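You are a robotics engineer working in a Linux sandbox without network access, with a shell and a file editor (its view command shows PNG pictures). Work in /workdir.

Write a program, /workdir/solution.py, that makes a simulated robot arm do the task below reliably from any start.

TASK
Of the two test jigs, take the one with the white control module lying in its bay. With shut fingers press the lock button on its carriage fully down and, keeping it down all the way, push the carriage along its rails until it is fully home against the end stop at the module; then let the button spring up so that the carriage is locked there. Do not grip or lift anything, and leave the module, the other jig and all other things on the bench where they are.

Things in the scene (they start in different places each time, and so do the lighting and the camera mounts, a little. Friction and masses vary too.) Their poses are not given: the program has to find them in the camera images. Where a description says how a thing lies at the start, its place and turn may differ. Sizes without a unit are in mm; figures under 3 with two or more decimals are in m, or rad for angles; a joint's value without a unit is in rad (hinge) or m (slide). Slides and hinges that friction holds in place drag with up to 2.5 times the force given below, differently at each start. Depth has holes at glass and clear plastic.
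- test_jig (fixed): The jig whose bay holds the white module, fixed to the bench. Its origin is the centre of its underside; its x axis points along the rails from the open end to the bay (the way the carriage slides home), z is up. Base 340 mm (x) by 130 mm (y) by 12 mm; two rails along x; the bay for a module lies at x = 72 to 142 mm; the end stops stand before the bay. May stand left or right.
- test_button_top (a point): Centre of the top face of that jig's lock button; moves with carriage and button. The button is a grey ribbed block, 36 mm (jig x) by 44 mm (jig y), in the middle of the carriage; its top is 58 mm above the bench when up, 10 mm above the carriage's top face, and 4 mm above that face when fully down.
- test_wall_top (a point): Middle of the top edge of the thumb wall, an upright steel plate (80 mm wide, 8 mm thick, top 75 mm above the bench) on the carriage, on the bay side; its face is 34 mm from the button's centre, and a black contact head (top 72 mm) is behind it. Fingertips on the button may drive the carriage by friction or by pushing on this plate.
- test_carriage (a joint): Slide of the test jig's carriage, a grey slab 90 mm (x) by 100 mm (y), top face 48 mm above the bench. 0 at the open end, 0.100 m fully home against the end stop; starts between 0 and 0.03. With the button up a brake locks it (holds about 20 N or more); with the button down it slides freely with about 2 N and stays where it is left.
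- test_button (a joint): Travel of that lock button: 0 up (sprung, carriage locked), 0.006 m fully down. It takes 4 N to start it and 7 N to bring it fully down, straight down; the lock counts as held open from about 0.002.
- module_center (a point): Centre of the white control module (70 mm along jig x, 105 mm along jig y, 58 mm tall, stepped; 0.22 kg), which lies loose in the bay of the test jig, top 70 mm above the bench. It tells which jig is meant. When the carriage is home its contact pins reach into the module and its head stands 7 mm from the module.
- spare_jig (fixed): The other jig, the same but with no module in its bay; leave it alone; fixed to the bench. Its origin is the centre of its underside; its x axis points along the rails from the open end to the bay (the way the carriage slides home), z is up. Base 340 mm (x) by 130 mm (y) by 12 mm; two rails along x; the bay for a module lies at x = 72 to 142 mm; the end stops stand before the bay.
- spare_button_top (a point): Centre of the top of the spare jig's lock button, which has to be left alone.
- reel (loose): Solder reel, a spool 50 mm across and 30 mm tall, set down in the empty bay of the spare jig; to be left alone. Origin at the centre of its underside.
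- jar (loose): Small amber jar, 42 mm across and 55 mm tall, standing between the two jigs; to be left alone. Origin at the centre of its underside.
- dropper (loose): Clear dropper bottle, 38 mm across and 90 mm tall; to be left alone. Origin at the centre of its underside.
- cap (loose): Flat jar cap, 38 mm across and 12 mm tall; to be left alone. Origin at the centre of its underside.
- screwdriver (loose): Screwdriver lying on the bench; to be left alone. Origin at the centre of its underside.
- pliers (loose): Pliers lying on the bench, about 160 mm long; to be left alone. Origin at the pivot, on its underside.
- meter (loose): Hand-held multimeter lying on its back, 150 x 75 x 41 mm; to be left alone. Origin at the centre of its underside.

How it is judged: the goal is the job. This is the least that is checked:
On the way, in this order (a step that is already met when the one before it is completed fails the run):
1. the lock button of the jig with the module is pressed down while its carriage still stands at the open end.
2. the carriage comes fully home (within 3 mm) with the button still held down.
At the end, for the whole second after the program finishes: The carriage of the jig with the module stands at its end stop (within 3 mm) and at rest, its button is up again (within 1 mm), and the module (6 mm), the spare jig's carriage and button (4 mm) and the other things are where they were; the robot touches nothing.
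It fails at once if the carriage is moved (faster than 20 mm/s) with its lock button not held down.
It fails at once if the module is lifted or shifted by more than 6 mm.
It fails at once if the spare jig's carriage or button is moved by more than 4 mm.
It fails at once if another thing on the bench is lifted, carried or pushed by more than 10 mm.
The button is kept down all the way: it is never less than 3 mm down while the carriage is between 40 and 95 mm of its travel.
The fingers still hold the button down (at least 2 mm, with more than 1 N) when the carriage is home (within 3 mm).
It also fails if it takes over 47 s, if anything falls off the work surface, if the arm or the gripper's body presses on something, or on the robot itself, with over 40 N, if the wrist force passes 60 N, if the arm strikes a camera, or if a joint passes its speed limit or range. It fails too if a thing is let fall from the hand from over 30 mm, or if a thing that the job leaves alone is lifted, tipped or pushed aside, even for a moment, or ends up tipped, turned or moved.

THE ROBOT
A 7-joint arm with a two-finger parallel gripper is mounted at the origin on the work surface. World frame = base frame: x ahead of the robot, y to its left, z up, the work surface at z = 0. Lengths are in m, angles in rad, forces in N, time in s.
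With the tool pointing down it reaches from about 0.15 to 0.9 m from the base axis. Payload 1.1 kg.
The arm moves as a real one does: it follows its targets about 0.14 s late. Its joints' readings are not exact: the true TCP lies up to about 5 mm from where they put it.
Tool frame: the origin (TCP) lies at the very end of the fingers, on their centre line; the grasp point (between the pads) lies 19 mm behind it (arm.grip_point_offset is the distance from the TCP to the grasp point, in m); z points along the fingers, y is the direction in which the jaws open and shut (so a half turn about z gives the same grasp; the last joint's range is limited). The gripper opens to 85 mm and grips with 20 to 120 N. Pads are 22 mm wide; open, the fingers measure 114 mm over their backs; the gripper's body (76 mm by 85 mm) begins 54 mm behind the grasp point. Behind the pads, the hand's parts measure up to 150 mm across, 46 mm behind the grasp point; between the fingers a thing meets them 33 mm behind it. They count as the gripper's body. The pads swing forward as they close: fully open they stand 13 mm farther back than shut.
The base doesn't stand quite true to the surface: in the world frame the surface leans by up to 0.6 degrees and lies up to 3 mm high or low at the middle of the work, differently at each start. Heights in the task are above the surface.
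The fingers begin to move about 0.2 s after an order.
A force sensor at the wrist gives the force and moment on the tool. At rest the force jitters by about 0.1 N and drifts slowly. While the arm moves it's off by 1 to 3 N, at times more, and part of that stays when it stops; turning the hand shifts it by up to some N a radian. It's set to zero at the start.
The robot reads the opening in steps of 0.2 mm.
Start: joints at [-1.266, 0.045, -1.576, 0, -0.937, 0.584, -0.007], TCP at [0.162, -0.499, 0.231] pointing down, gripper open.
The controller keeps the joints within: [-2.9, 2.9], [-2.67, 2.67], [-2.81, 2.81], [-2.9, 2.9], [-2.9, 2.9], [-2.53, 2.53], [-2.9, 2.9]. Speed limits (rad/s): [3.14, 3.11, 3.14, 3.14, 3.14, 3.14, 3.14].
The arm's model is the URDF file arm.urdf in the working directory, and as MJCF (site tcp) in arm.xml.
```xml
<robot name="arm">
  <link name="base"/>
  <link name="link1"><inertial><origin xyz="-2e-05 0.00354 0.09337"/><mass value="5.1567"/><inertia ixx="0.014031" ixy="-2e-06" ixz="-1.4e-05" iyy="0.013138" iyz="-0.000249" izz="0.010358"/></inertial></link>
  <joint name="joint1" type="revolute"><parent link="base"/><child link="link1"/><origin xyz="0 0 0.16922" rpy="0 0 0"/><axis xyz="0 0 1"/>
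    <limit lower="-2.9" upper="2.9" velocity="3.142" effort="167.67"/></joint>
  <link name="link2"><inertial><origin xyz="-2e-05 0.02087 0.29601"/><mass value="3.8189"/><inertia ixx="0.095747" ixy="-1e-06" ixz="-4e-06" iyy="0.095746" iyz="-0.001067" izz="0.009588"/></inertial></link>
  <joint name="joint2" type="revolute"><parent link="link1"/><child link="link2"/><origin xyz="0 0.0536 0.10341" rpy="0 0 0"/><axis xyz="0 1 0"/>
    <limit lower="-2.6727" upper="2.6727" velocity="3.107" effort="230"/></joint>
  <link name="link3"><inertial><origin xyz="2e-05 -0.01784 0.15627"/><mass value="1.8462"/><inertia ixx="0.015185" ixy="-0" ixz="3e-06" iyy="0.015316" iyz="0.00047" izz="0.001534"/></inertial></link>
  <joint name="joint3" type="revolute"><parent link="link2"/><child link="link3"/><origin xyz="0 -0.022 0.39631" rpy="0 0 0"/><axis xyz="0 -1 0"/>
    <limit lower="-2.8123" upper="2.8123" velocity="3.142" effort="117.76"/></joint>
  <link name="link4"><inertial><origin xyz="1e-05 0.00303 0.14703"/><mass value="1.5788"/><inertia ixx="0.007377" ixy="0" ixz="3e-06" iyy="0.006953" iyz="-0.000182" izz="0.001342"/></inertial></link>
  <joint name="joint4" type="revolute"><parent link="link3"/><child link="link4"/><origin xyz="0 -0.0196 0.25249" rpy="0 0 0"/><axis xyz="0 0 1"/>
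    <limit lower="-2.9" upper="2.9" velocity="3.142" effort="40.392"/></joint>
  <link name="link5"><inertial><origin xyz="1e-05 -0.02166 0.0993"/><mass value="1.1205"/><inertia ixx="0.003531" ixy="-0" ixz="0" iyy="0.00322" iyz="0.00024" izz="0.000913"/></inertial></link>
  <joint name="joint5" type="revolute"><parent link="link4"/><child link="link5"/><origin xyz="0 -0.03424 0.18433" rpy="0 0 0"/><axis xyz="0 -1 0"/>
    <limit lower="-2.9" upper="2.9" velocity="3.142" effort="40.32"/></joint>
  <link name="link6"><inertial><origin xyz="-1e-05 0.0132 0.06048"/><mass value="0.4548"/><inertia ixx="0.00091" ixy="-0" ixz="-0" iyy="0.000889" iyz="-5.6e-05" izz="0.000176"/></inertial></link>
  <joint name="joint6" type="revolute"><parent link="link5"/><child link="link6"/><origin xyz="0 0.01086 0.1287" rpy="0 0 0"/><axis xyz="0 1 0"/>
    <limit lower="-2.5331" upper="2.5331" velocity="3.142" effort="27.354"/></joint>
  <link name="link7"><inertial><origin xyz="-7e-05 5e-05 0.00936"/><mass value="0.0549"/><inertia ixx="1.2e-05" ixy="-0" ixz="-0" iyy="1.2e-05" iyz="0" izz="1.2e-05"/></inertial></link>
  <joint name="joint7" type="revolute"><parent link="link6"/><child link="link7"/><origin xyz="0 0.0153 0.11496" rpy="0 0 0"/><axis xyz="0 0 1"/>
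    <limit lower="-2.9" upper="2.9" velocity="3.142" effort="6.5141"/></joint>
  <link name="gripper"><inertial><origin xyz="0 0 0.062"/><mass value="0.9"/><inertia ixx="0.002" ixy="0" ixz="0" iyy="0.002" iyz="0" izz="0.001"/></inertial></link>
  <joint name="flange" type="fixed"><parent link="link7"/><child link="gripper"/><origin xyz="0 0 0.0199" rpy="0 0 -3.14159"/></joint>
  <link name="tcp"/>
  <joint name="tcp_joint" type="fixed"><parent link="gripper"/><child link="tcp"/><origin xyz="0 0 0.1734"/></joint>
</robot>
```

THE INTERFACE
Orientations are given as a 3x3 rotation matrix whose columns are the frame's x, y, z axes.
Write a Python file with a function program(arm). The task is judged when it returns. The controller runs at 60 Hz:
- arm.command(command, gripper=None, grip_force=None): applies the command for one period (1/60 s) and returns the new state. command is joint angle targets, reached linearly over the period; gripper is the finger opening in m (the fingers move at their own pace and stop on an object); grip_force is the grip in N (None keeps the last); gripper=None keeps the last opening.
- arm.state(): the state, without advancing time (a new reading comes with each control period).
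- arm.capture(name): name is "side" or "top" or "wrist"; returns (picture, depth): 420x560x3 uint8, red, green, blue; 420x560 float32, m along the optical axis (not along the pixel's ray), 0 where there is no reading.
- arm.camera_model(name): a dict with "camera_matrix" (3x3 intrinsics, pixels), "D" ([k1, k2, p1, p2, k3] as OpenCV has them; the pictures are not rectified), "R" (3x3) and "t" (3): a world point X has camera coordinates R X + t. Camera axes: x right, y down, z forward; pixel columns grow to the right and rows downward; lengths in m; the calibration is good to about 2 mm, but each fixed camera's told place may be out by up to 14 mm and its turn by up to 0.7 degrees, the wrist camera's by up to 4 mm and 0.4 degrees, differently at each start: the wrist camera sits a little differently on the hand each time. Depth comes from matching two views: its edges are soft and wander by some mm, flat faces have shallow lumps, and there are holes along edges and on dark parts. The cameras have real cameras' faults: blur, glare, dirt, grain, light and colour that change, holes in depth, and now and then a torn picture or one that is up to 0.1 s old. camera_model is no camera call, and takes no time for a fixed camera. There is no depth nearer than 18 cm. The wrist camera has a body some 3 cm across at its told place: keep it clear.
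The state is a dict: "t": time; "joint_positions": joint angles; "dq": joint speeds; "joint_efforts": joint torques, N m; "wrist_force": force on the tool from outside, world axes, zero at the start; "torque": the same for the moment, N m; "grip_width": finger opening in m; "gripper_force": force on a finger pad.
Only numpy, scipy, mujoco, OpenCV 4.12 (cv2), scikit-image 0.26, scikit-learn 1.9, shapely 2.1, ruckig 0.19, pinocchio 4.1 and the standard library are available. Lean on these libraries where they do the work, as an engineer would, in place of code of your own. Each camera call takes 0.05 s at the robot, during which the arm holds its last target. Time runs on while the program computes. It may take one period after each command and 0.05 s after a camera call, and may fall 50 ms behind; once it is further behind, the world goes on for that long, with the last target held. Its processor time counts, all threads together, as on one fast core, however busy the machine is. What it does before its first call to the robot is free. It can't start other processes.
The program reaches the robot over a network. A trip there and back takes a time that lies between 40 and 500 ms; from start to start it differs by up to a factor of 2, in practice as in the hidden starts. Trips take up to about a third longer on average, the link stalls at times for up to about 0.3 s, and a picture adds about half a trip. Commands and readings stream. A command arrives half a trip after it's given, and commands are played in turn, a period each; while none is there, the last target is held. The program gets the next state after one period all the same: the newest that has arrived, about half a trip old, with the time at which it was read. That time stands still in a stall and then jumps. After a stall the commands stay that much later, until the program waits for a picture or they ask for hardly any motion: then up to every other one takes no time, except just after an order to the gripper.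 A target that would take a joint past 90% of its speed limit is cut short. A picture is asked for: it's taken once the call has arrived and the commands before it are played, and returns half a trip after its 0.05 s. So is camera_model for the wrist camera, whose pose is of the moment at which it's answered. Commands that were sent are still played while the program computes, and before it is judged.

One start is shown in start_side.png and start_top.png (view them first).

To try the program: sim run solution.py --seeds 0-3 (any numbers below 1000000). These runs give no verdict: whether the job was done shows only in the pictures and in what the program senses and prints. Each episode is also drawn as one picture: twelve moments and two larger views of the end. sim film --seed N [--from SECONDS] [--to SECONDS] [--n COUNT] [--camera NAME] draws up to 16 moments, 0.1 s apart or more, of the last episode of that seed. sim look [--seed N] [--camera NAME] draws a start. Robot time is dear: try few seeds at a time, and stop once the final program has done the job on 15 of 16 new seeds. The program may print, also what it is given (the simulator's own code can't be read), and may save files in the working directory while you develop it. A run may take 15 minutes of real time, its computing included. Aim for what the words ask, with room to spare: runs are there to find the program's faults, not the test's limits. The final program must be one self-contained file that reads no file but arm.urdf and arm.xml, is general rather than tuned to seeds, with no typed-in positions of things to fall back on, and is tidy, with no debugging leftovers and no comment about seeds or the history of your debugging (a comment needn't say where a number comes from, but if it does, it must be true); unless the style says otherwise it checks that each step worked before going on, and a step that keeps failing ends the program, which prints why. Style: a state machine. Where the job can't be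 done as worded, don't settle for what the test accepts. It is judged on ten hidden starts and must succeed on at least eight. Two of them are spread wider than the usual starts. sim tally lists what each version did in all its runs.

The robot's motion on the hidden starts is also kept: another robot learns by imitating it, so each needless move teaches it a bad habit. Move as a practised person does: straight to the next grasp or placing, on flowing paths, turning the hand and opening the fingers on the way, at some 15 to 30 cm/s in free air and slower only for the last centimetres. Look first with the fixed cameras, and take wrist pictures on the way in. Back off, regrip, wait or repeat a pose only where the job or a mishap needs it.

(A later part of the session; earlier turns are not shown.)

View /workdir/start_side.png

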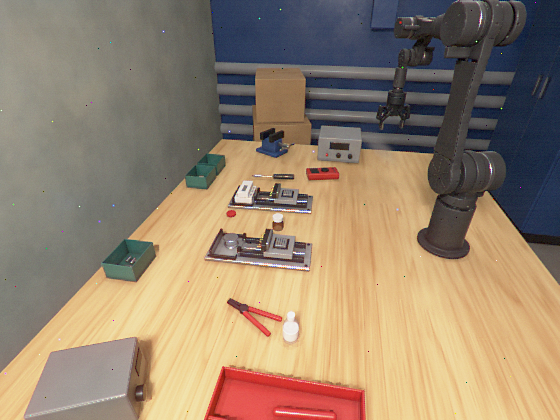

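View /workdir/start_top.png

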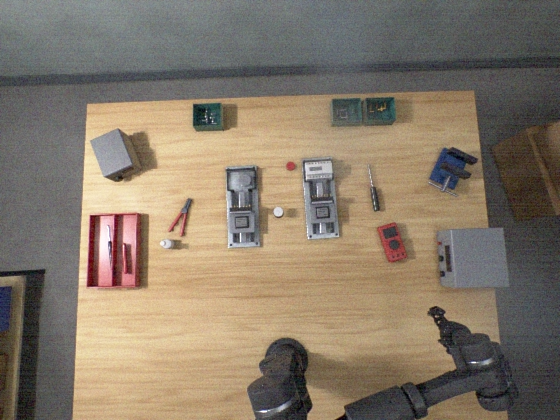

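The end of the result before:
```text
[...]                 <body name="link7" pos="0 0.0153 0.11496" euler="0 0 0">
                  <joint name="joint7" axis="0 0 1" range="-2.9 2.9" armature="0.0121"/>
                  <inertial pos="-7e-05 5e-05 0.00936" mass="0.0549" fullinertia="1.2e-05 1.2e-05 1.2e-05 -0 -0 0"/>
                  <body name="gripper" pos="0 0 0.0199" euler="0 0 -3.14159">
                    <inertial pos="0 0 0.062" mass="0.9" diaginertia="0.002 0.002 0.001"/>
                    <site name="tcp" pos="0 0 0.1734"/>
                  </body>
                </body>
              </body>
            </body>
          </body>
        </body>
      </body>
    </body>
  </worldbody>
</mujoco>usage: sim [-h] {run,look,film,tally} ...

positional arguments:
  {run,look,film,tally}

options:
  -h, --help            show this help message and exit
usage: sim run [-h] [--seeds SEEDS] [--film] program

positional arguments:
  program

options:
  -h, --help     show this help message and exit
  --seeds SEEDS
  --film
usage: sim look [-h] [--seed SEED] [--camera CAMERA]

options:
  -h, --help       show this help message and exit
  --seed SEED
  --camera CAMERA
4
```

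```bash
cd /workdir; mkdir -p data; cat > grab.py <<'E'
import numpy as np, pickle, time, os
def program(arm):
    out={}
    print(arm.state(), [a for a in dir(arm) if not a.startswith('_')])
    for n in ['top','side','wrist']:
        t=arm.state()['t']
        im,d=arm.capture(n); m=arm.camera_model(n)
        out[n]=(im,d,m); print(n,t,arm.state()['t'],m)
    out['state']=arm.state()
    pickle.dump(out,open('data/g_%d.pkl'%(time.time()*1000),'wb'))
E
sim run grab.py --seeds 0-3; ls data pics; sim look --seed 1 --camera wrist
```

```text
seed 0: ran (2.01 s)
  peaks (forces smoothed over 0.04 s; joint_speed as a share of its limit): {'wrist_N': 0.02, 'joint_speed': 0.0}
  printed:
    {'t': 0.0, 'joint_positions': array([-1.26551189e+00,  4.51924430e-02, -1.57651543e+00,  8.31801698e-05,
           -9.36933273e-01,  5.84364846e-01, -7.47505574e-03]), 'dq': array([-1.75006078e-03, -6.96426531e-04, -1.23225896e-03,  2.67424238e-05,
            4.50541481e-04,  2.19377433e-03,  3.15798870e-04]), 'joint_efforts': array([-5.08369261e-02, -2.94251012e+01,  2.13855991e+01, -6.99806677e-01,
            1.52524375e+00,  7.29640346e-03,  3.83464992e-03]), 'wrist_force': array([0., 0., 0.]), 'torque': array([-0.00140651, -0.00090978, -0.00211562]), 'gripper_force': 0.0, 'grip_width': 0.085476} ['PlanningError', 'camera_model', 'capture', 'command', 'grip_point_offset', 'state']
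    top 0.0 0.1417 {'camera_matrix': array([[342.97375,   0.     , 283.70875],
           [  0.     , 342.57125, 212.5975 ],
           [  0.     ,   0.     ,   1.     ]]), 'D': array([-5.293e-02,  5.821e-02,  7.000e-05,  2.400e-04, -1.911e-02]), 'R': array([[-0.01302792, -0.99990421, -0.00467472],
           [-0.99409639,  0.01345559, -0.10766301],
           [ 0.1077156 ,  0.0032445 , -0.99417645]]), 't': array([-0.01465388,  0.574785  ,  1.3267494 ])}
    side 0.1417 0.375 {'camera_matrix': array([[320.55625,   0.     , 281.67   ],
           [  0.     , 320.6525 , 203.83875],
           [  0.     ,   0.     ,   1.     ]]), 'D': array([-0.0326 ,  0.03686, -0.00016, -0.00024, -0.01284]), 'R': array([[-0.98808014, -0.15240957,  0.0216556 ],
           [-0.09873584,  0.51951459, -0.84873778],
           [ 0.11810536, -0.84075913, -0.52837034]]), 't': array([0.55597528, 0.12129792, 1.09626067])}
    wrist 0.375 0.6667 {'camera_matrix': array([[376.96166667,   0.        , 279.5       ],
           [  0.        , 377.49833333, 209.5       ],
           [  0.        ,   0.        ,   1.        ]]), 'D': array([-0.06062,  0.06   ,  0.     ,  0.     ,  0.     ]), 'R': array([[-9.51505716e-01, -3.07631052e-01, -8.50392581e-05],
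           [-2.95643028e-01,  9.14350158e-01,  2.76692950e-01],
           [-8.50415878e-02,  2.63300065e-01, -9.60958378e-01]]), 't': array([-0.01507536,  0.46881876,  0.52347507])}
seed 1: ran (1.92 s)
  peaks (forces smoothed over 0.04 s; joint_speed as a share of its limit): {'wrist_N': 0.07, 'joint_speed': 0.0}
  printed:
    {'t': 0.0, 'joint_positions': array([-1.26550166e+00,  4.52122551e-02, -1.57651720e+00,  6.24005809e-05,
           -9.36927292e-01,  5.84406055e-01, -7.50670964e-03]), 'dq': array([-1.78666589e-03, -2.08850241e-04,  2.62381449e-03,  1.60576023e-03,
            1.47053820e-05,  8.81393846e-04,  6.07496532e-04]), 'joint_efforts': array([ 1.81244509e-01, -2.30029564e+01,  2.68137995e+01, -6.53468228e-01,
            1.51556672e+00,  1.55575309e-02,  3.76151299e-03]), 'wrist_force': array([0., 0., 0.]), 'torque': array([ 0.00208771, -0.00477659,  0.0014132 ]), 'gripper_force': 0.0, 'grip_width': 0.085476} ['PlanningError', 'camera_model', 'capture', 'command', 'grip_point_offset', 'state']
    top 0.0 0.1417 {'camera_matrix': array([[342.97375,   0.     , 283.70875],
           [  0.     , 342.57125, 212.5975 ],
           [  0.     ,   0.     ,   1.     ]]), 'D': array([-5.293e-02,  5.821e-02,  7.000e-05,  2.400e-04, -1.911e-02]), 'R': array([[-0.01986148, -0.99976922, -0.00818765],
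           [-0.99391157,  0.02063148, -0.10823188],
           [ 0.10837583,  0.00598816, -0.99409196]]), 't': array([0.01495259, 0.56065835, 1.34116452])}
    side 0.1417 0.3167 {'camera_matrix': array([[320.55625,   0.     , 281.67   ],
           [  0.     , 320.6525 , 203.83875],
           [  0.     ,   0.     ,   1.     ]]), 'D': array([-0.0326 ,  0.03686, -0.00016, -0.00024, -0.01284]), 'R': array([[-0.99236248, -0.12313432, -0.00739246],
           [-0.05870616,  0.52413103, -0.84961182],
           [ 0.10849099, -0.84268891, -0.52735671]]), 't': array([0.55714241, 0.09789923, 1.11987205])}
    wrist 0.3167 0.5833 {'camera_matrix': array([[376.96166667,   0.        , 279.5       ],
           [  0.        , 377.49833333, 209.5       ],
           [  0.        ,   0.        ,   1.        ]]), 'D': array([-0.06062,  0.06   ,  0.     ,  0.     ,  0.     ]), 'R': array([[-9.51507255e-01, -3.07626296e-01, -7.47522984e-05],
           [-2.95704213e-01,  9.14564463e-01,  2.75918215e-01],
           [-8.48113327e-02,  2.62560288e-01, -9.61181114e-01]]), 't': array([-0.0150834 ,  0.46934314,  0.52360771])}
seed 2: ran (1.92 s)
  peaks (forces smoothed over 0.04 s; joint_speed as a share of its limit): {'wrist_N': 0.03, 'joint_speed': 0.0}
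  printed:
    {'t': 0.0, 'joint_positions': array([-1.26547323e+00,  4.52101905e-02, -1.57652790e+00,  8.27066810e-05,
           -9.36946315e-01,  5.84420203e-01, -7.49636201e-03]), 'dq': array([ 0.00102412,  0.00059503,  0.00102531, -0.0014575 ,  0.00142283,
            0.00136714,  0.00030732]), 'joint_efforts': array([-1.06518370e-01, -2.28895352e+01,  2.13858588e+01, -7.09548422e-01,
            1.52952418e+00,  6.20084870e-03, -6.43002056e-04]), 'wrist_force': array([0., 0., 0.]), 'torque': array([ 0.00052578,  0.00274305, -0.00149397]), 'gripper_force': 0.0, 'grip_width': 0.085476} ['PlanningError', 'camera_model', 'capture', 'command', 'grip_point_offset', 'state']
    top 0.0 0.1333 {'camera_matrix': array([[342.97375,   0.     , 283.70875],
           [  0.     , 342.57125, 212.5975 ],
           [  0.     ,   0.     ,   1.     ]]), 'D': array([-5.293e-02,  5.821e-02,  7.000e-05,  2.400e-04, -1.911e-02]), 'R': array([[ 0.01322207, -0.9998106 ,  0.01428089],
           [-0.99289712, -0.01481682, -0.11804984],
           [ 0.11823908, -0.01261859, -0.99290498]]), 't': array([-0.02763692,  0.57965528,  1.34714677])}
    side 0.1333 0.3083 {'camera_matrix': array([[320.55625,   0.     , 281.67   ],
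           [  0.     , 320.6525 , 203.83875],
           [  0.     ,   0.     ,   1.     ]]), 'D': array([-0.0326 ,  0.03686, -0.00016, -0.00024, -0.01284]), 'R': array([[-0.98737832, -0.15831675, -0.0044554 ],
           [-0.08196348,  0.5348504 , -0.84096197],
           [ 0.13552134, -0.82998244, -0.54107588]]), 't': array([0.5792279 , 0.11347929, 1.12483799])}
    wrist 0.3083 0.5667 {'camera_matrix': array([[376.96166667,   0.        , 279.5       ],
           [  0.        , 377.49833333, 209.5       ],
           [  0.        ,   0.        ,   1.        ]]), 'D': array([-0.06062,  0.06   ,  0.     ,  0.     ,  0.     ]), 'R': array([[-9.51505368e-01, -3.07632129e-01, -8.62952933e-05],
           [-2.95644154e-01,  9.14348976e-01,  2.76695651e-01],
           [-8.50415683e-02,  2.63302910e-01, -9.60957600e-01]]), 't': array([-0.01507335,  0.46882203,  0.52347021])}
seed 3: ran (1.89 s)
  peaks (forces smoothed over 0.04 s; joint_speed as a share of its limit): {'wrist_N': 0.02, 'joint_speed': 0.0}
  printed:
    {'t': 0.0, 'joint_positions': array([-1.26548565e+00,  4.52079972e-02, -1.57654326e+00,  8.39798269e-05,
           -9.36905543e-01,  5.84396943e-01, -7.49111482e-03]), 'dq': array([ 9.75771772e-05,  1.02690839e-03, -6.68524677e-04, -9.36549326e-04,
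            4.56445306e-04, -1.04630431e-03, -9.09252205e-05]), 'joint_efforts': array([-2.35281262e-01, -2.96247674e+01,  2.13538074e+01, -7.41290849e-01,
            1.50142195e+00,  1.96676830e-02,  4.62561114e-03]), 'wrist_force': array([0., 0., 0.]), 'torque': array([-0.00138946, -0.00193161, -0.00295376]), 'gripper_force': 0.0, 'grip_width': 0.085476} ['PlanningError', 'camera_model', 'capture', 'command', 'grip_point_offset', 'state']
    top 0.0 0.125 {'camera_matrix': array([[342.97375,   0.     , 283.70875],
           [  0.     , 342.57125, 212.5975 ],
           [  0.     ,   0.     ,   1.     ]]), 'D': array([-5.293e-02,  5.821e-02,  7.000e-05,  2.400e-04, -1.911e-02]), 'R': array([[ 0.02368542, -0.99970904, -0.00456484],
           [-0.99509371, -0.02313683, -0.09619349],
           [ 0.09605988,  0.00682082, -0.99535219]]), 't': array([-0.01610312,  0.54984068,  1.35617985])}
    side 0.125 0.3 {'camera_matrix': array([[320.55625,   0.     , 281.67   ],
           [  0.     , 320.6525 , 203.83875],
           [  0.     ,   0.     ,   1.     ]]), 'D': array([-0.0326 ,  0.03686, -0.00016, -0.00024, -0.01284]), 'R': array([[-0.98962281, -0.14366304, -0.00275935],
           [-0.06835248,  0.487564  , -0.87040754],
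           [ 0.12639075, -0.86118655, -0.49232418]]), 't': array([0.54245392, 0.13076363, 1.11771181])}
    wrist 0.3 0.55 {'camera_matrix': array([[376.96166667,   0.        , 279.5       ],
           [  0.        , 377.49833333, 209.5       ],
           [  0.        ,   0.        ,   1.        ]]), 'D': array([-0.06062,  0.06   ,  0.     ,  0.     ,  0.     ]), 'R': array([[-9.51504474e-01, -3.07634895e-01, -8.93716692e-05],
           [-2.95647931e-01,  9.14348809e-01,  2.76692168e-01],
           [-8.50384493e-02,  2.63300258e-01, -9.60958603e-01]]), 't': array([-0.0150719 ,  0.46882167,  0.52347296])}
4 run
data:
g_1799217289140.pkl
g_1799217289392.pkl
g_1799217289486.pkl
g_1799217289540.pkl

pics:
picture: /workdir/pics/look_1.png
```

```bash
cd /workdir; cat > vis.py <<'E'
import numpy as np, pickle, glob, cv2, mujoco
def cloud(d,m):
    v,u=np.mgrid[:420,:560]
    n=cv2.undistortPoints(np.stack([u,v],-1).reshape(-1,1,2).astype(np.float32),m['camera_matrix'],m['D']).reshape(420,560,2)
    P=np.dstack([n*d[...,None],d])
    return (P-m['t'])@m['R']
if __name__=='__main__':
  rows=[]
  for f in sorted(glob.glob('data/g_*')):
    o=pickle.load(open(f,'rb'))
    im,d,m=o['top']; P=cloud(d,m)
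    z=np.clip((P[...,2]+0.02)/0.11*255,0,255).astype(np.uint8)
    c=cv2.applyColorMap(z,cv2.COLORMAP_TURBO); c[d==0]=0
    s=(slice(130,280),slice(190,380))
    rows.append(cv2.resize(np.hstack([im[s][...,::-1],c[s]]),None,fx=2.6,fy=2.6,interpolation=cv2.INTER_CUBIC))
  cv2.imwrite('pics/a.png',np.vstack([np.hstack(rows[:2]),np.hstack(rows[2:])]))
  M=mujoco.MjModel.from_xml_path('arm.xml');D=mujoco.MjData(M)
  D.qpos[:]=o['state']['joint_positions'];mujoco.mj_forward(M,D)
  R=D.site_xmat[0].reshape(3,3);p=D.site_xpos[0];m=o['wrist'][2]
  print(R,p, R.T@(-m['R'].T@m['t']-p), R.T@m['R'].T)
  for n in['top','side']: m=o[n][2];print(-m['R'].T@m['t'])
E
python vis.py
```

View /workdir/pics/a.png

View /workdir/pics/look_1.png

```text
[[ 3.07719754e-01 -9.51476964e-01 -3.73742159e-04]
 [-9.51475935e-01 -3.07719972e-01  1.40146335e-03]
 [-1.44846802e-03 -7.56512865e-05 -9.99998948e-01]] [ 0.16144138 -0.49911521  0.23059339] [ 0.07057359  0.01517198 -0.14282776] [[-9.34390621e-05 -9.61358152e-01 -2.75300735e-01]
 [ 9.99999996e-01 -8.72066260e-05 -3.48791692e-05]
 [ 9.52332544e-06 -2.75300737e-01  9.61358156e-01]]
[ 0.42828917 -0.02669118  1.3808376 ]
[0.43185032 0.94341108 0.67014177]
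```

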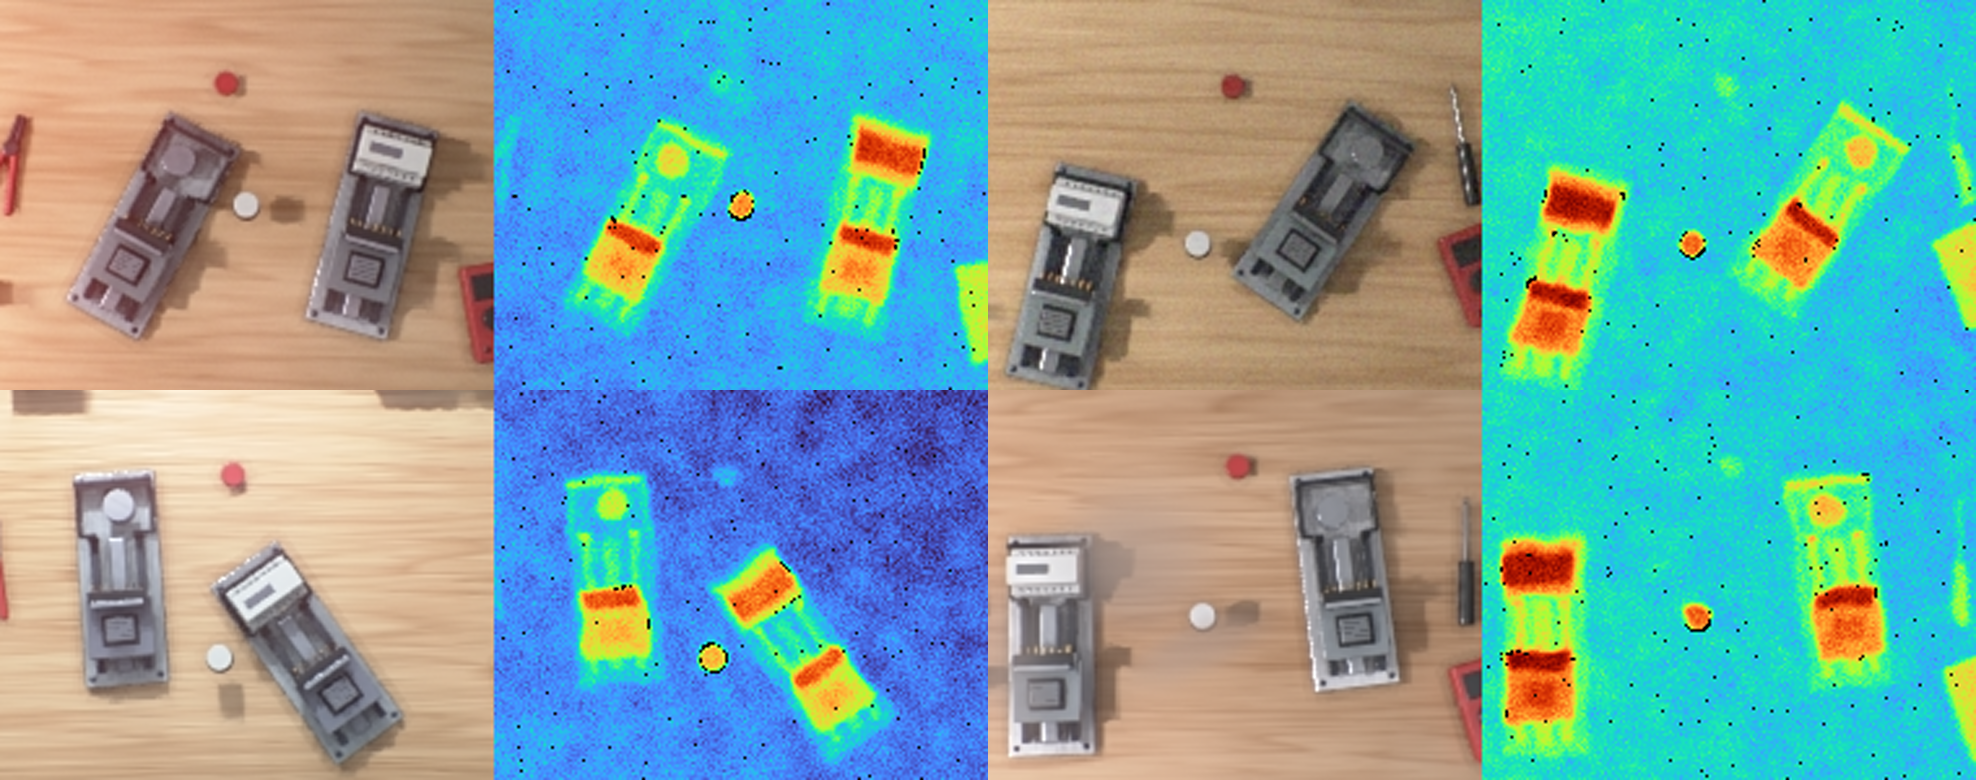

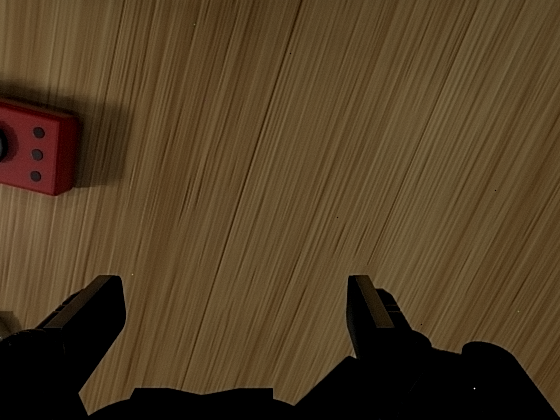

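```bash
cd /workdir; cat > top0.py <<'E'
import numpy as np, pickle, glob, cv2
from vis import cloud
from scipy import ndimage as ndi
def plane(P):
    q=P[np.abs(P[:,2])<0.04][::7]
    A=np.c_[q[:,:2],np.ones(len(q))]; c=np.array([0,0,np.median(q[:,2])])
    for tol in(.02,.01,.006,.005):
        k=np.abs(A@c-q[:,2])<tol; c=np.linalg.lstsq(A[k],q[k,2],rcond=None)[0]
    return c
def model(x,y,s):
    c=-.092+s; h=np.zeros_like(x)
    for x0,x1,w,z in[(-.17,.17,.065,.012),(-.16,.07,.035,.022),(c-.045,c+.045,.05,.048),(c-.018,c+.018,.022,.058),(c+.034,c+.056,.04,.073),(.072,.142,.0525,.066)]:
        h=np.where((x>x0)&(x<x1)&(abs(y)<w),z,h)
    return h
def find(d,m):
    P=cloud(d,m)[d>0]; P=P[(P[:,0]>.15)&(P[:,0]<1)&(abs(P[:,1])<.6)]
    c=plane(P); h=P[:,2]-P[:,:2]@c[:2]-c[2]
    g=.005; i=((P[:,0]-.15)/g).astype(int); j=((P[:,1]+.6)/g).astype(int)
    S=np.zeros((171,241),np.float32);N=S.copy(); np.add.at(S,(i,j),np.clip(h,-.01,.1));np.add.at(N,(i,j),1)
    H=ndi.gaussian_filter(S,.7)/(ndi.gaussian_filter(N,.7)+1e-3)
    X,Y=np.mgrid[-38:39,-38:39]*g; best=[]
    for a in np.radians(np.arange(-180,180,3)):
        x=X*np.cos(a)+Y*np.sin(a);y=-X*np.sin(a)+Y*np.cos(a)
        T=model(x,y,.015).astype(np.float32);M=((abs(x)<.175)&(abs(y)<.075)).astype(np.float32)
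        r=cv2.matchTemplate(H,T,cv2.TM_SQDIFF,mask=M)/M.sum()
        k=np.unravel_index(r.argmin(),r.shape); best.append((np.sqrt(r.min()),.15+(k[0]+38.5)*g,-.6+(k[1]+38.5)*g,a))
    return min(best),c
if __name__=='__main__':
  for f in sorted(glob.glob('data/g_*')):
    im,d,m=pickle.load(open(f,'rb'))['top'];print(find(d,m))
E
time python top0.py
cat > exp1.py <<'E'
import numpy as np, pickle, time, mujoco, cv2
from scipy import ndimage as ndi
from scipy.spatial.transform import Rotation as Ro
E
sed -n '/^def cloud/,/return (P/p' vis.py >> exp1.py; sed -n '/^def plane/,/return min/p' top0.py >> exp1.py
cat >> exp1.py <<'E'
M=mujoco.MjModel.from_xml_path('arm.xml');D=mujoco.MjData(M)
def fk(q):
    D.qpos[:]=q;mujoco.mj_kinematics(M,D);mujoco.mj_comPos(M,D);return D.site_xpos[0].copy(),D.site_xmat[0].reshape(3,3).copy()
def ik(q,p,a):
    R=np.array([[np.cos(a),np.sin(a),0],[np.sin(a),-np.cos(a),0],[0,0,-1]]);J=np.zeros((6,7));q=q.copy()
    for _ in range(3):
        p0,R0=fk(q);mujoco.mj_jacSite(M,D,J[:3],J[3:],0)
        q+=np.linalg.pinv(J)@np.r_[p-p0,Ro.from_matrix(R@R0.T).as_rotvec()]
    return q
def program(arm):
    out={'log':[],'w':[]}
    q=arm.state()['joint_positions'].copy();p,R=fk(q);cur=np.r_[p,np.arctan2(R[1,0],R[0,0])]
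    im,d,m=*arm.capture('top'),arm.camera_model('top');out['top']=(im,d,m)
    (e,x,y,a),c=find(d,m);out['jig']=(x,y,a)
    def mv(t,T):
        nonlocal q,cur
        s0=cur.copy();n=int(T*60)
        for k in range(1,n+1):
            u=k/n;u=u**3*(10-15*u+6*u*u);cur=s0+(t-s0)*u;q=ik(q,cur[:3],cur[3]);s=arm.command(q,gripper=0.)
            out['log'].append(np.r_[s['t'],cur,fk(s['joint_positions'])[0],s['wrist_force'],s['grip_width']])
    ux=np.array([np.cos(a),np.sin(a)])
    for dx,z,T in[(-.077,.2,3),(-.077,.14,1),(.02,.14,1)]:
        mv(np.r_[np.array([x,y])+ux*dx,z,a],T);mv(cur,.5)
        out['w'].append((*arm.capture('wrist'),arm.camera_model('wrist'),arm.state()))
    print(q)
    pickle.dump(out,open('data/e_%d.pkl'%(time.time()*1000),'wb'))
E
sim run exp1.py --seeds 0-1
```

```text
((np.float32(0.010099684), np.float64(0.5475), np.float64(-0.20749999999999996), np.float64(-0.20943951023931956)), array([ 0.00749242, -0.00554858,  0.0001942 ]))
((np.float32(0.009716405), np.float64(0.48750000000000004), np.float64(0.22750000000000004), np.float64(-0.20943951023931956)), array([0.00677592, 0.00952183, 0.00817587]))
((np.float32(0.009932358), np.float64(0.49250000000000005), np.float64(-0.09249999999999992), np.float64(0.5759586531581288)), array([-0.01196215,  0.00997479,  0.00348565]))
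((np.float32(0.010355074), np.float64(0.5275), np.float64(0.25750000000000006), np.float64(0.05235987755982989)), array([-0.00287267,  0.00757486,  0.01415094]))
seed 0: ran (9.22 s, 0.36 s of it while the program computed)
  peaks (forces smoothed over 0.04 s; joint_speed as a share of its limit): {'wrist_N': 0.7, 'joint_speed': 0.48}
  printed:
    [ 4.34731815e-01  2.88353988e-01 -1.49911666e+00  4.75459774e-17
     -8.14450252e-01  5.39671755e-01  3.82369284e-01]
seed 1: ran (9.1 s, 0.28 s of it while the program computed)
  peaks (forces smoothed over 0.04 s; joint_speed as a share of its limit): {'wrist_N': 0.72, 'joint_speed': 0.21}
  printed:
    [-1.66492005e-01  8.65624576e-02 -1.72441923e+00  1.62043327e-17
     -8.69951146e-01  4.60659820e-01 -7.42453312e-01]
seed 0 drawn, picture: /workdir/pics/film_6_0.png
seed 1 drawn, picture: /workdir/pics/film_6_1.png
2 run

real	0m1.915s
user	0m2.393s
sys	0m0.073s
```

```bash
cd /workdir; cat > v2.py <<'E'
import numpy as np, pickle, glob, cv2
from vis import cloud
rows=[]
for f in sorted(glob.glob('data/e_*')):
    o=pickle.load(open(f,'rb'))
    rows.append(np.hstack([w[0][...,::-1] for w in o['w']]))
    r=[]
    for im,d,m,s in o['w']:
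        z=np.clip((cloud(d,m)[...,2]+0.01)/0.09*255,0,255).astype(np.uint8)
        c=cv2.applyColorMap(z,cv2.COLORMAP_TURBO); c[d==0]=0;r.append(c)
    rows.append(np.hstack(r))
cv2.imwrite('pics/a.png',np.vstack(rows))
E
python v2.py
```

View /workdir/pics/a.png

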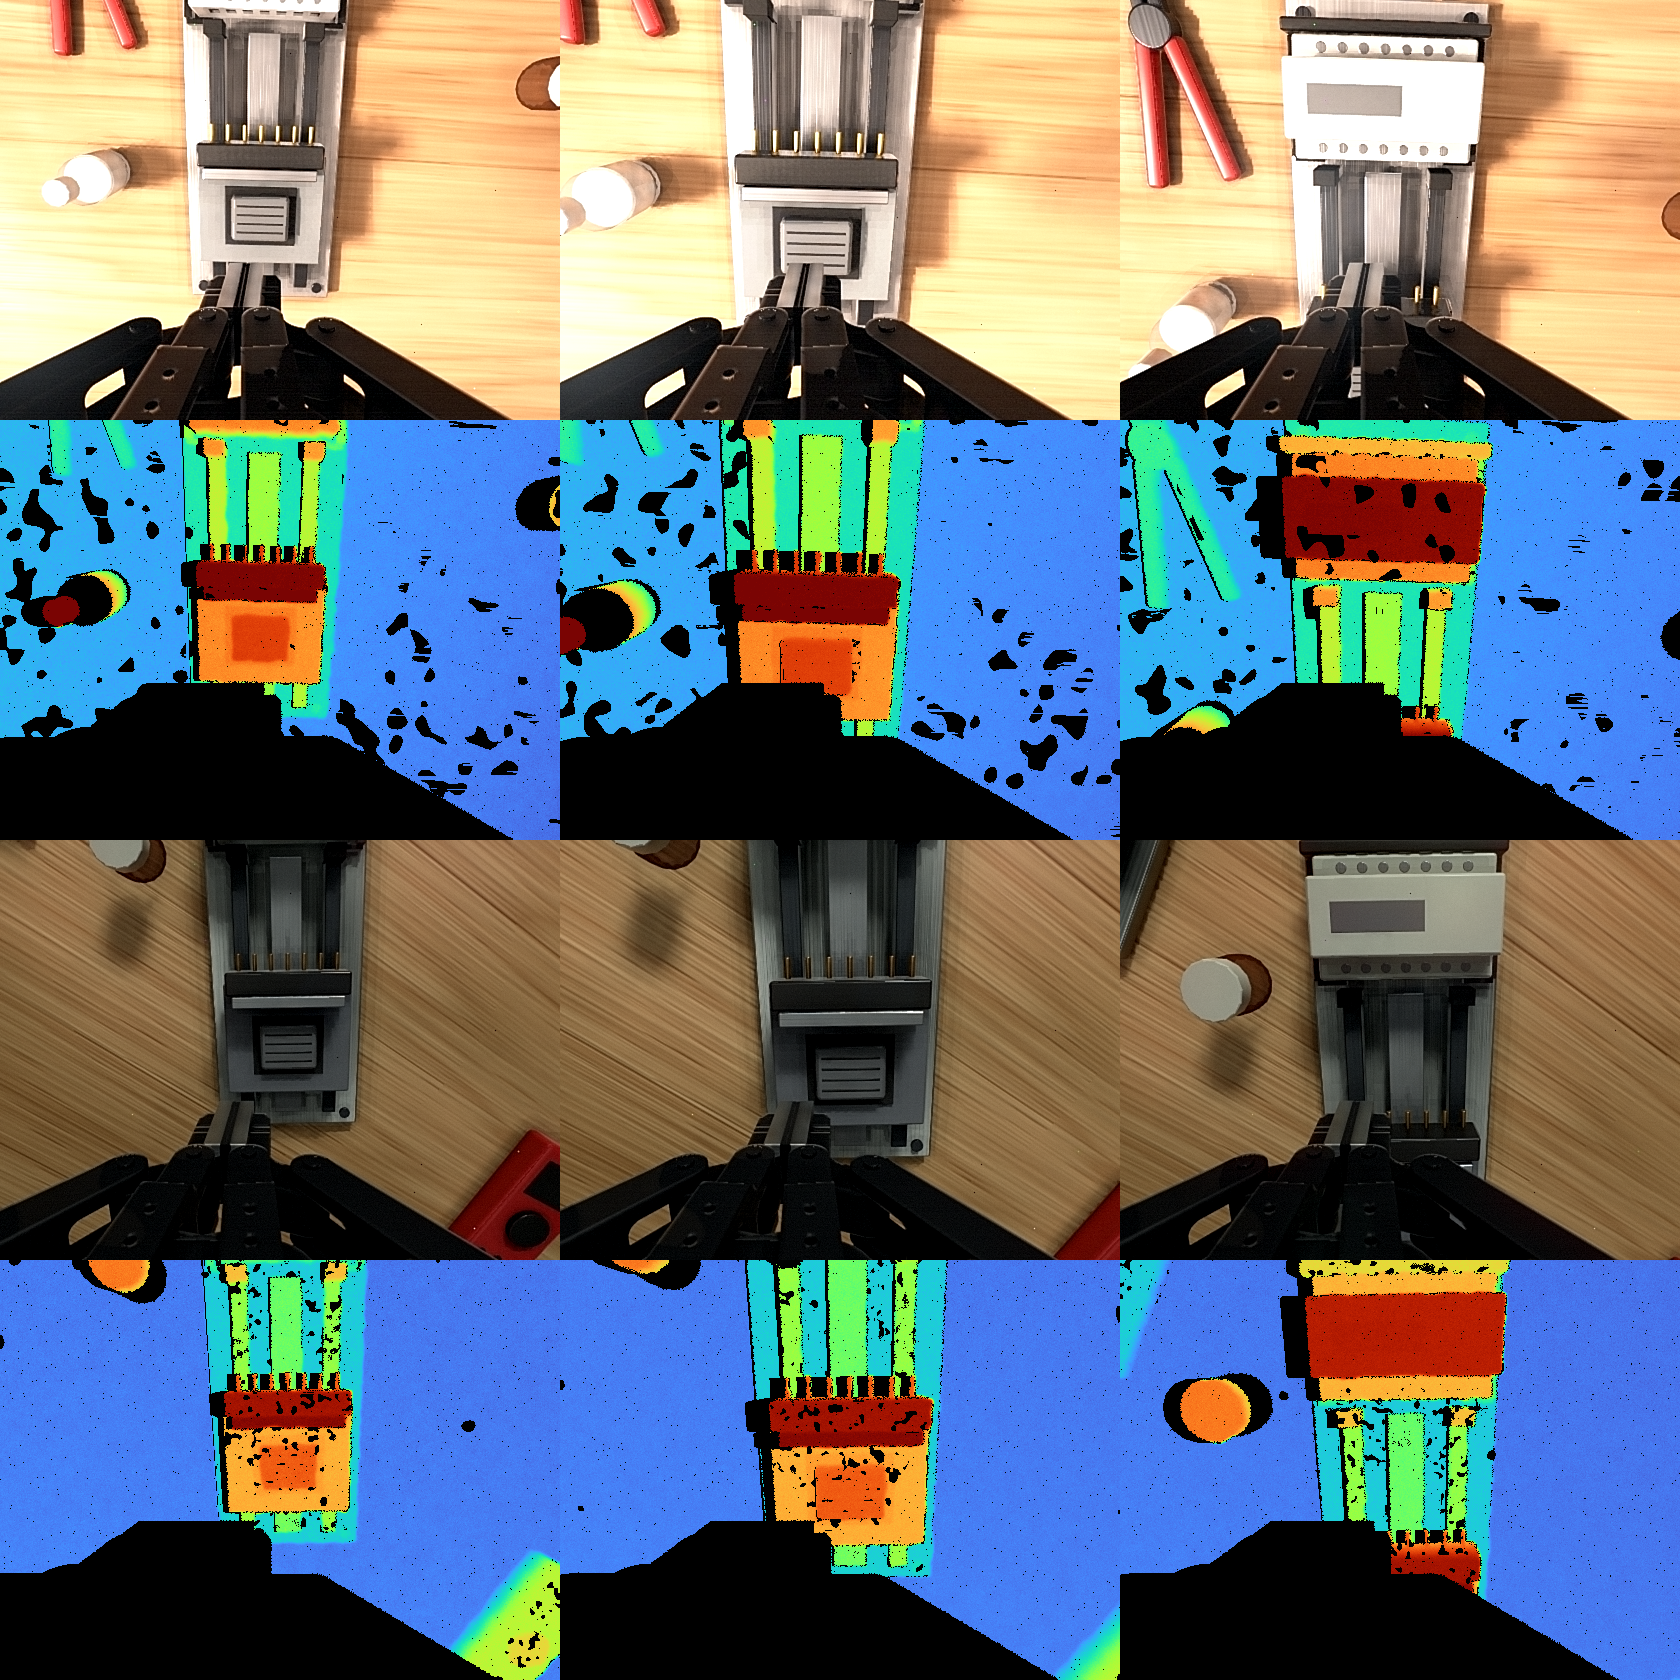

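```bash
cd /workdir; cat > v3.py <<'E'
import numpy as np, pickle, glob, cv2
from vis import cloud
from top0 import plane
rows=[]
for f in sorted(glob.glob('data/e_*')):
    o=pickle.load(open(f,'rb'));x,y,a=o['jig']
    for im,d,m,s in [o['w'][0],o['w'][2]]:
        P=cloud(d,m)[d>0];c=plane(P);h=P[:,2]-P[:,:2]@c[:2]-c[2];print(c,c@[x,y,1])
        u=(P[:,0]-x)*np.cos(a)+(P[:,1]-y)*np.sin(a);v=-(P[:,0]-x)*np.sin(a)+(P[:,1]-y)*np.cos(a)
        k=(abs(u)<.2)&(abs(v)<.09);H=np.full((180,400),-1.);np.maximum.at(H,(((v[k]+.09)*1000).astype(int),((u[k]+.2)*1000).astype(int)),h[k])
        c=cv2.applyColorMap(np.clip(H/.08*255,0,255).astype(np.uint8),cv2.COLORMAP_TURBO);c[H<-.5]=0
        c=cv2.resize(c,None,fx=4,fy=4,interpolation=0)
        for t in range(0,400,20): cv2.line(c,(t*4,0),(t*4,720),(255,255,255));cv2.putText(c,str(t-200),(t*4,12),0,.45,(255,255,255))
        for t in range(10,180,20): cv2.line(c,(0,t*4),(1600,t*4),(255,255,255));cv2.putText(c,str(t-90),(0,t*4),0,.45,(255,255,255))
        rows.append(c)
        hh,e=np.histogram(h[k]*1000,np.arange(-2.5,80));print([(int(e[i]+.5),int(hh[i])) for i in range(1,len(hh)-1) if hh[i]>hh[i-1] and hh[i]>hh[i+1] and hh[i]>100])
cv2.imwrite('pics/a.png',np.vstack(rows[:2]));cv2.imwrite('pics/b.png',np.vstack(rows[2:]))
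np.set_printoptions(precision=4,suppress=True,linewidth=150);print(o['log'][::30])
E
python v3.py
```

View /workdir/pics/a.png

View /workdir/pics/b.png

```text
[0.00321665 0.01579964 0.00270922] 0.008474404695638925
[(0, 6271), (7, 124), (12, 5116), (20, 193), (26, 1453), (30, 1361), (40, 110), (48, 3360), (58, 1196), (72, 1536), (75, 508)]
[0.00376155 0.01569605 0.00255237] 0.00857831993661904
[(0, 6885), (12, 6566), (18, 114), (20, 108), (26, 1746), (30, 1485), (42, 1295), (48, 3009), (58, 113), (65, 117), (70, 6791)]
[-0.0042949  -0.00076772  0.00559831] 0.0035540833460796406
[(0, 6454), (12, 5319), (17, 190), (20, 162), (26, 1679), (30, 1142), (48, 2739), (58, 1147), (72, 1268), (75, 526)]
[-0.00427596  0.00047627  0.00552455] 0.0033745876104825114
[(0, 5845), (12, 5449), (20, 124), (22, 120), (26, 2171), (30, 1431), (42, 1073), (48, 3215), (55, 451), (58, 167), (70, 7637)]
[array([ 0.4417,  0.1614, -0.4991,  0.2306, -1.258 ,  0.1615, -0.4994,  0.231 , -0.008 ,  0.0732, -0.106 ,  0.0855]), array([ 0.9417,  0.1718, -0.485 ,  0.2294, -1.1869,  0.1636, -0.4981,  0.2313, -0.3532,  0.2502, -0.041 ,  0.0553]), array([ 1.4417,  0.2196, -0.4196,  0.2239, -0.8579,  0.1931, -0.4564,  0.2272,  1.7955,  0.7173, -0.7643,  0.    ]), array([ 1.9417,  0.2975, -0.313 ,  0.215 , -0.3219,  0.2559, -0.3706,  0.2202,  2.3152,  2.4214, -0.6087,  0.    ]), array([ 2.4417,  0.3742, -0.208 ,  0.2062,  0.206 ,  0.3372, -0.2591,  0.211 ,  0.1595,  1.5059,  0.171 ,  0.    ]), array([ 2.9333,  0.4193, -0.1462,  0.201 ,  0.5166,  0.396 , -0.1704,  0.2026, -0.0719,  3.2457,  0.7911,  0.    ]), array([ 3.4417,  0.4279, -0.1344,  0.2   ,  0.576 ,  0.4262, -0.1365,  0.2   ,  0.3065,  3.256 ,  0.5086,  0.    ]), array([ 4.2   ,  0.4279, -0.1344,  0.2   ,  0.576 ,  0.4279, -0.1344,  0.2   ,  0.0305,  3.4148, -0.1821,  0.    ]), array([ 4.7083,  0.4279, -0.1344,  0.1681,  0.576 ,  0.4298, -0.135 ,  0.1933,  0.753 ,  2.4655,  0.268 ,  0.    ]), array([ 5.2083,  0.4279, -0.1344,  0.14  ,  0.576 ,  0.4275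, -0.1343,  0.1446,  0.2363,  3.5168, -0.3043,  0.    ]), array([ 5.9917,  0.4279, -0.1344,  0.14  ,  0.576 ,  0.428 , -0.1344,  0.1401, -0.2371,  3.3066,  0.1471,  0.    ]), array([ 6.4917,  0.4711, -0.1064,  0.14  ,  0.576 ,  0.4394, -0.1259,  0.138 , -0.2321,  2.6482, -0.5208,  0.    ]), array([ 6.9917,  0.5093, -0.0816,  0.14  ,  0.576 ,  0.5029, -0.0856,  0.1395,  0.4076,  3.5089, -0.1431,  0.    ])]
```

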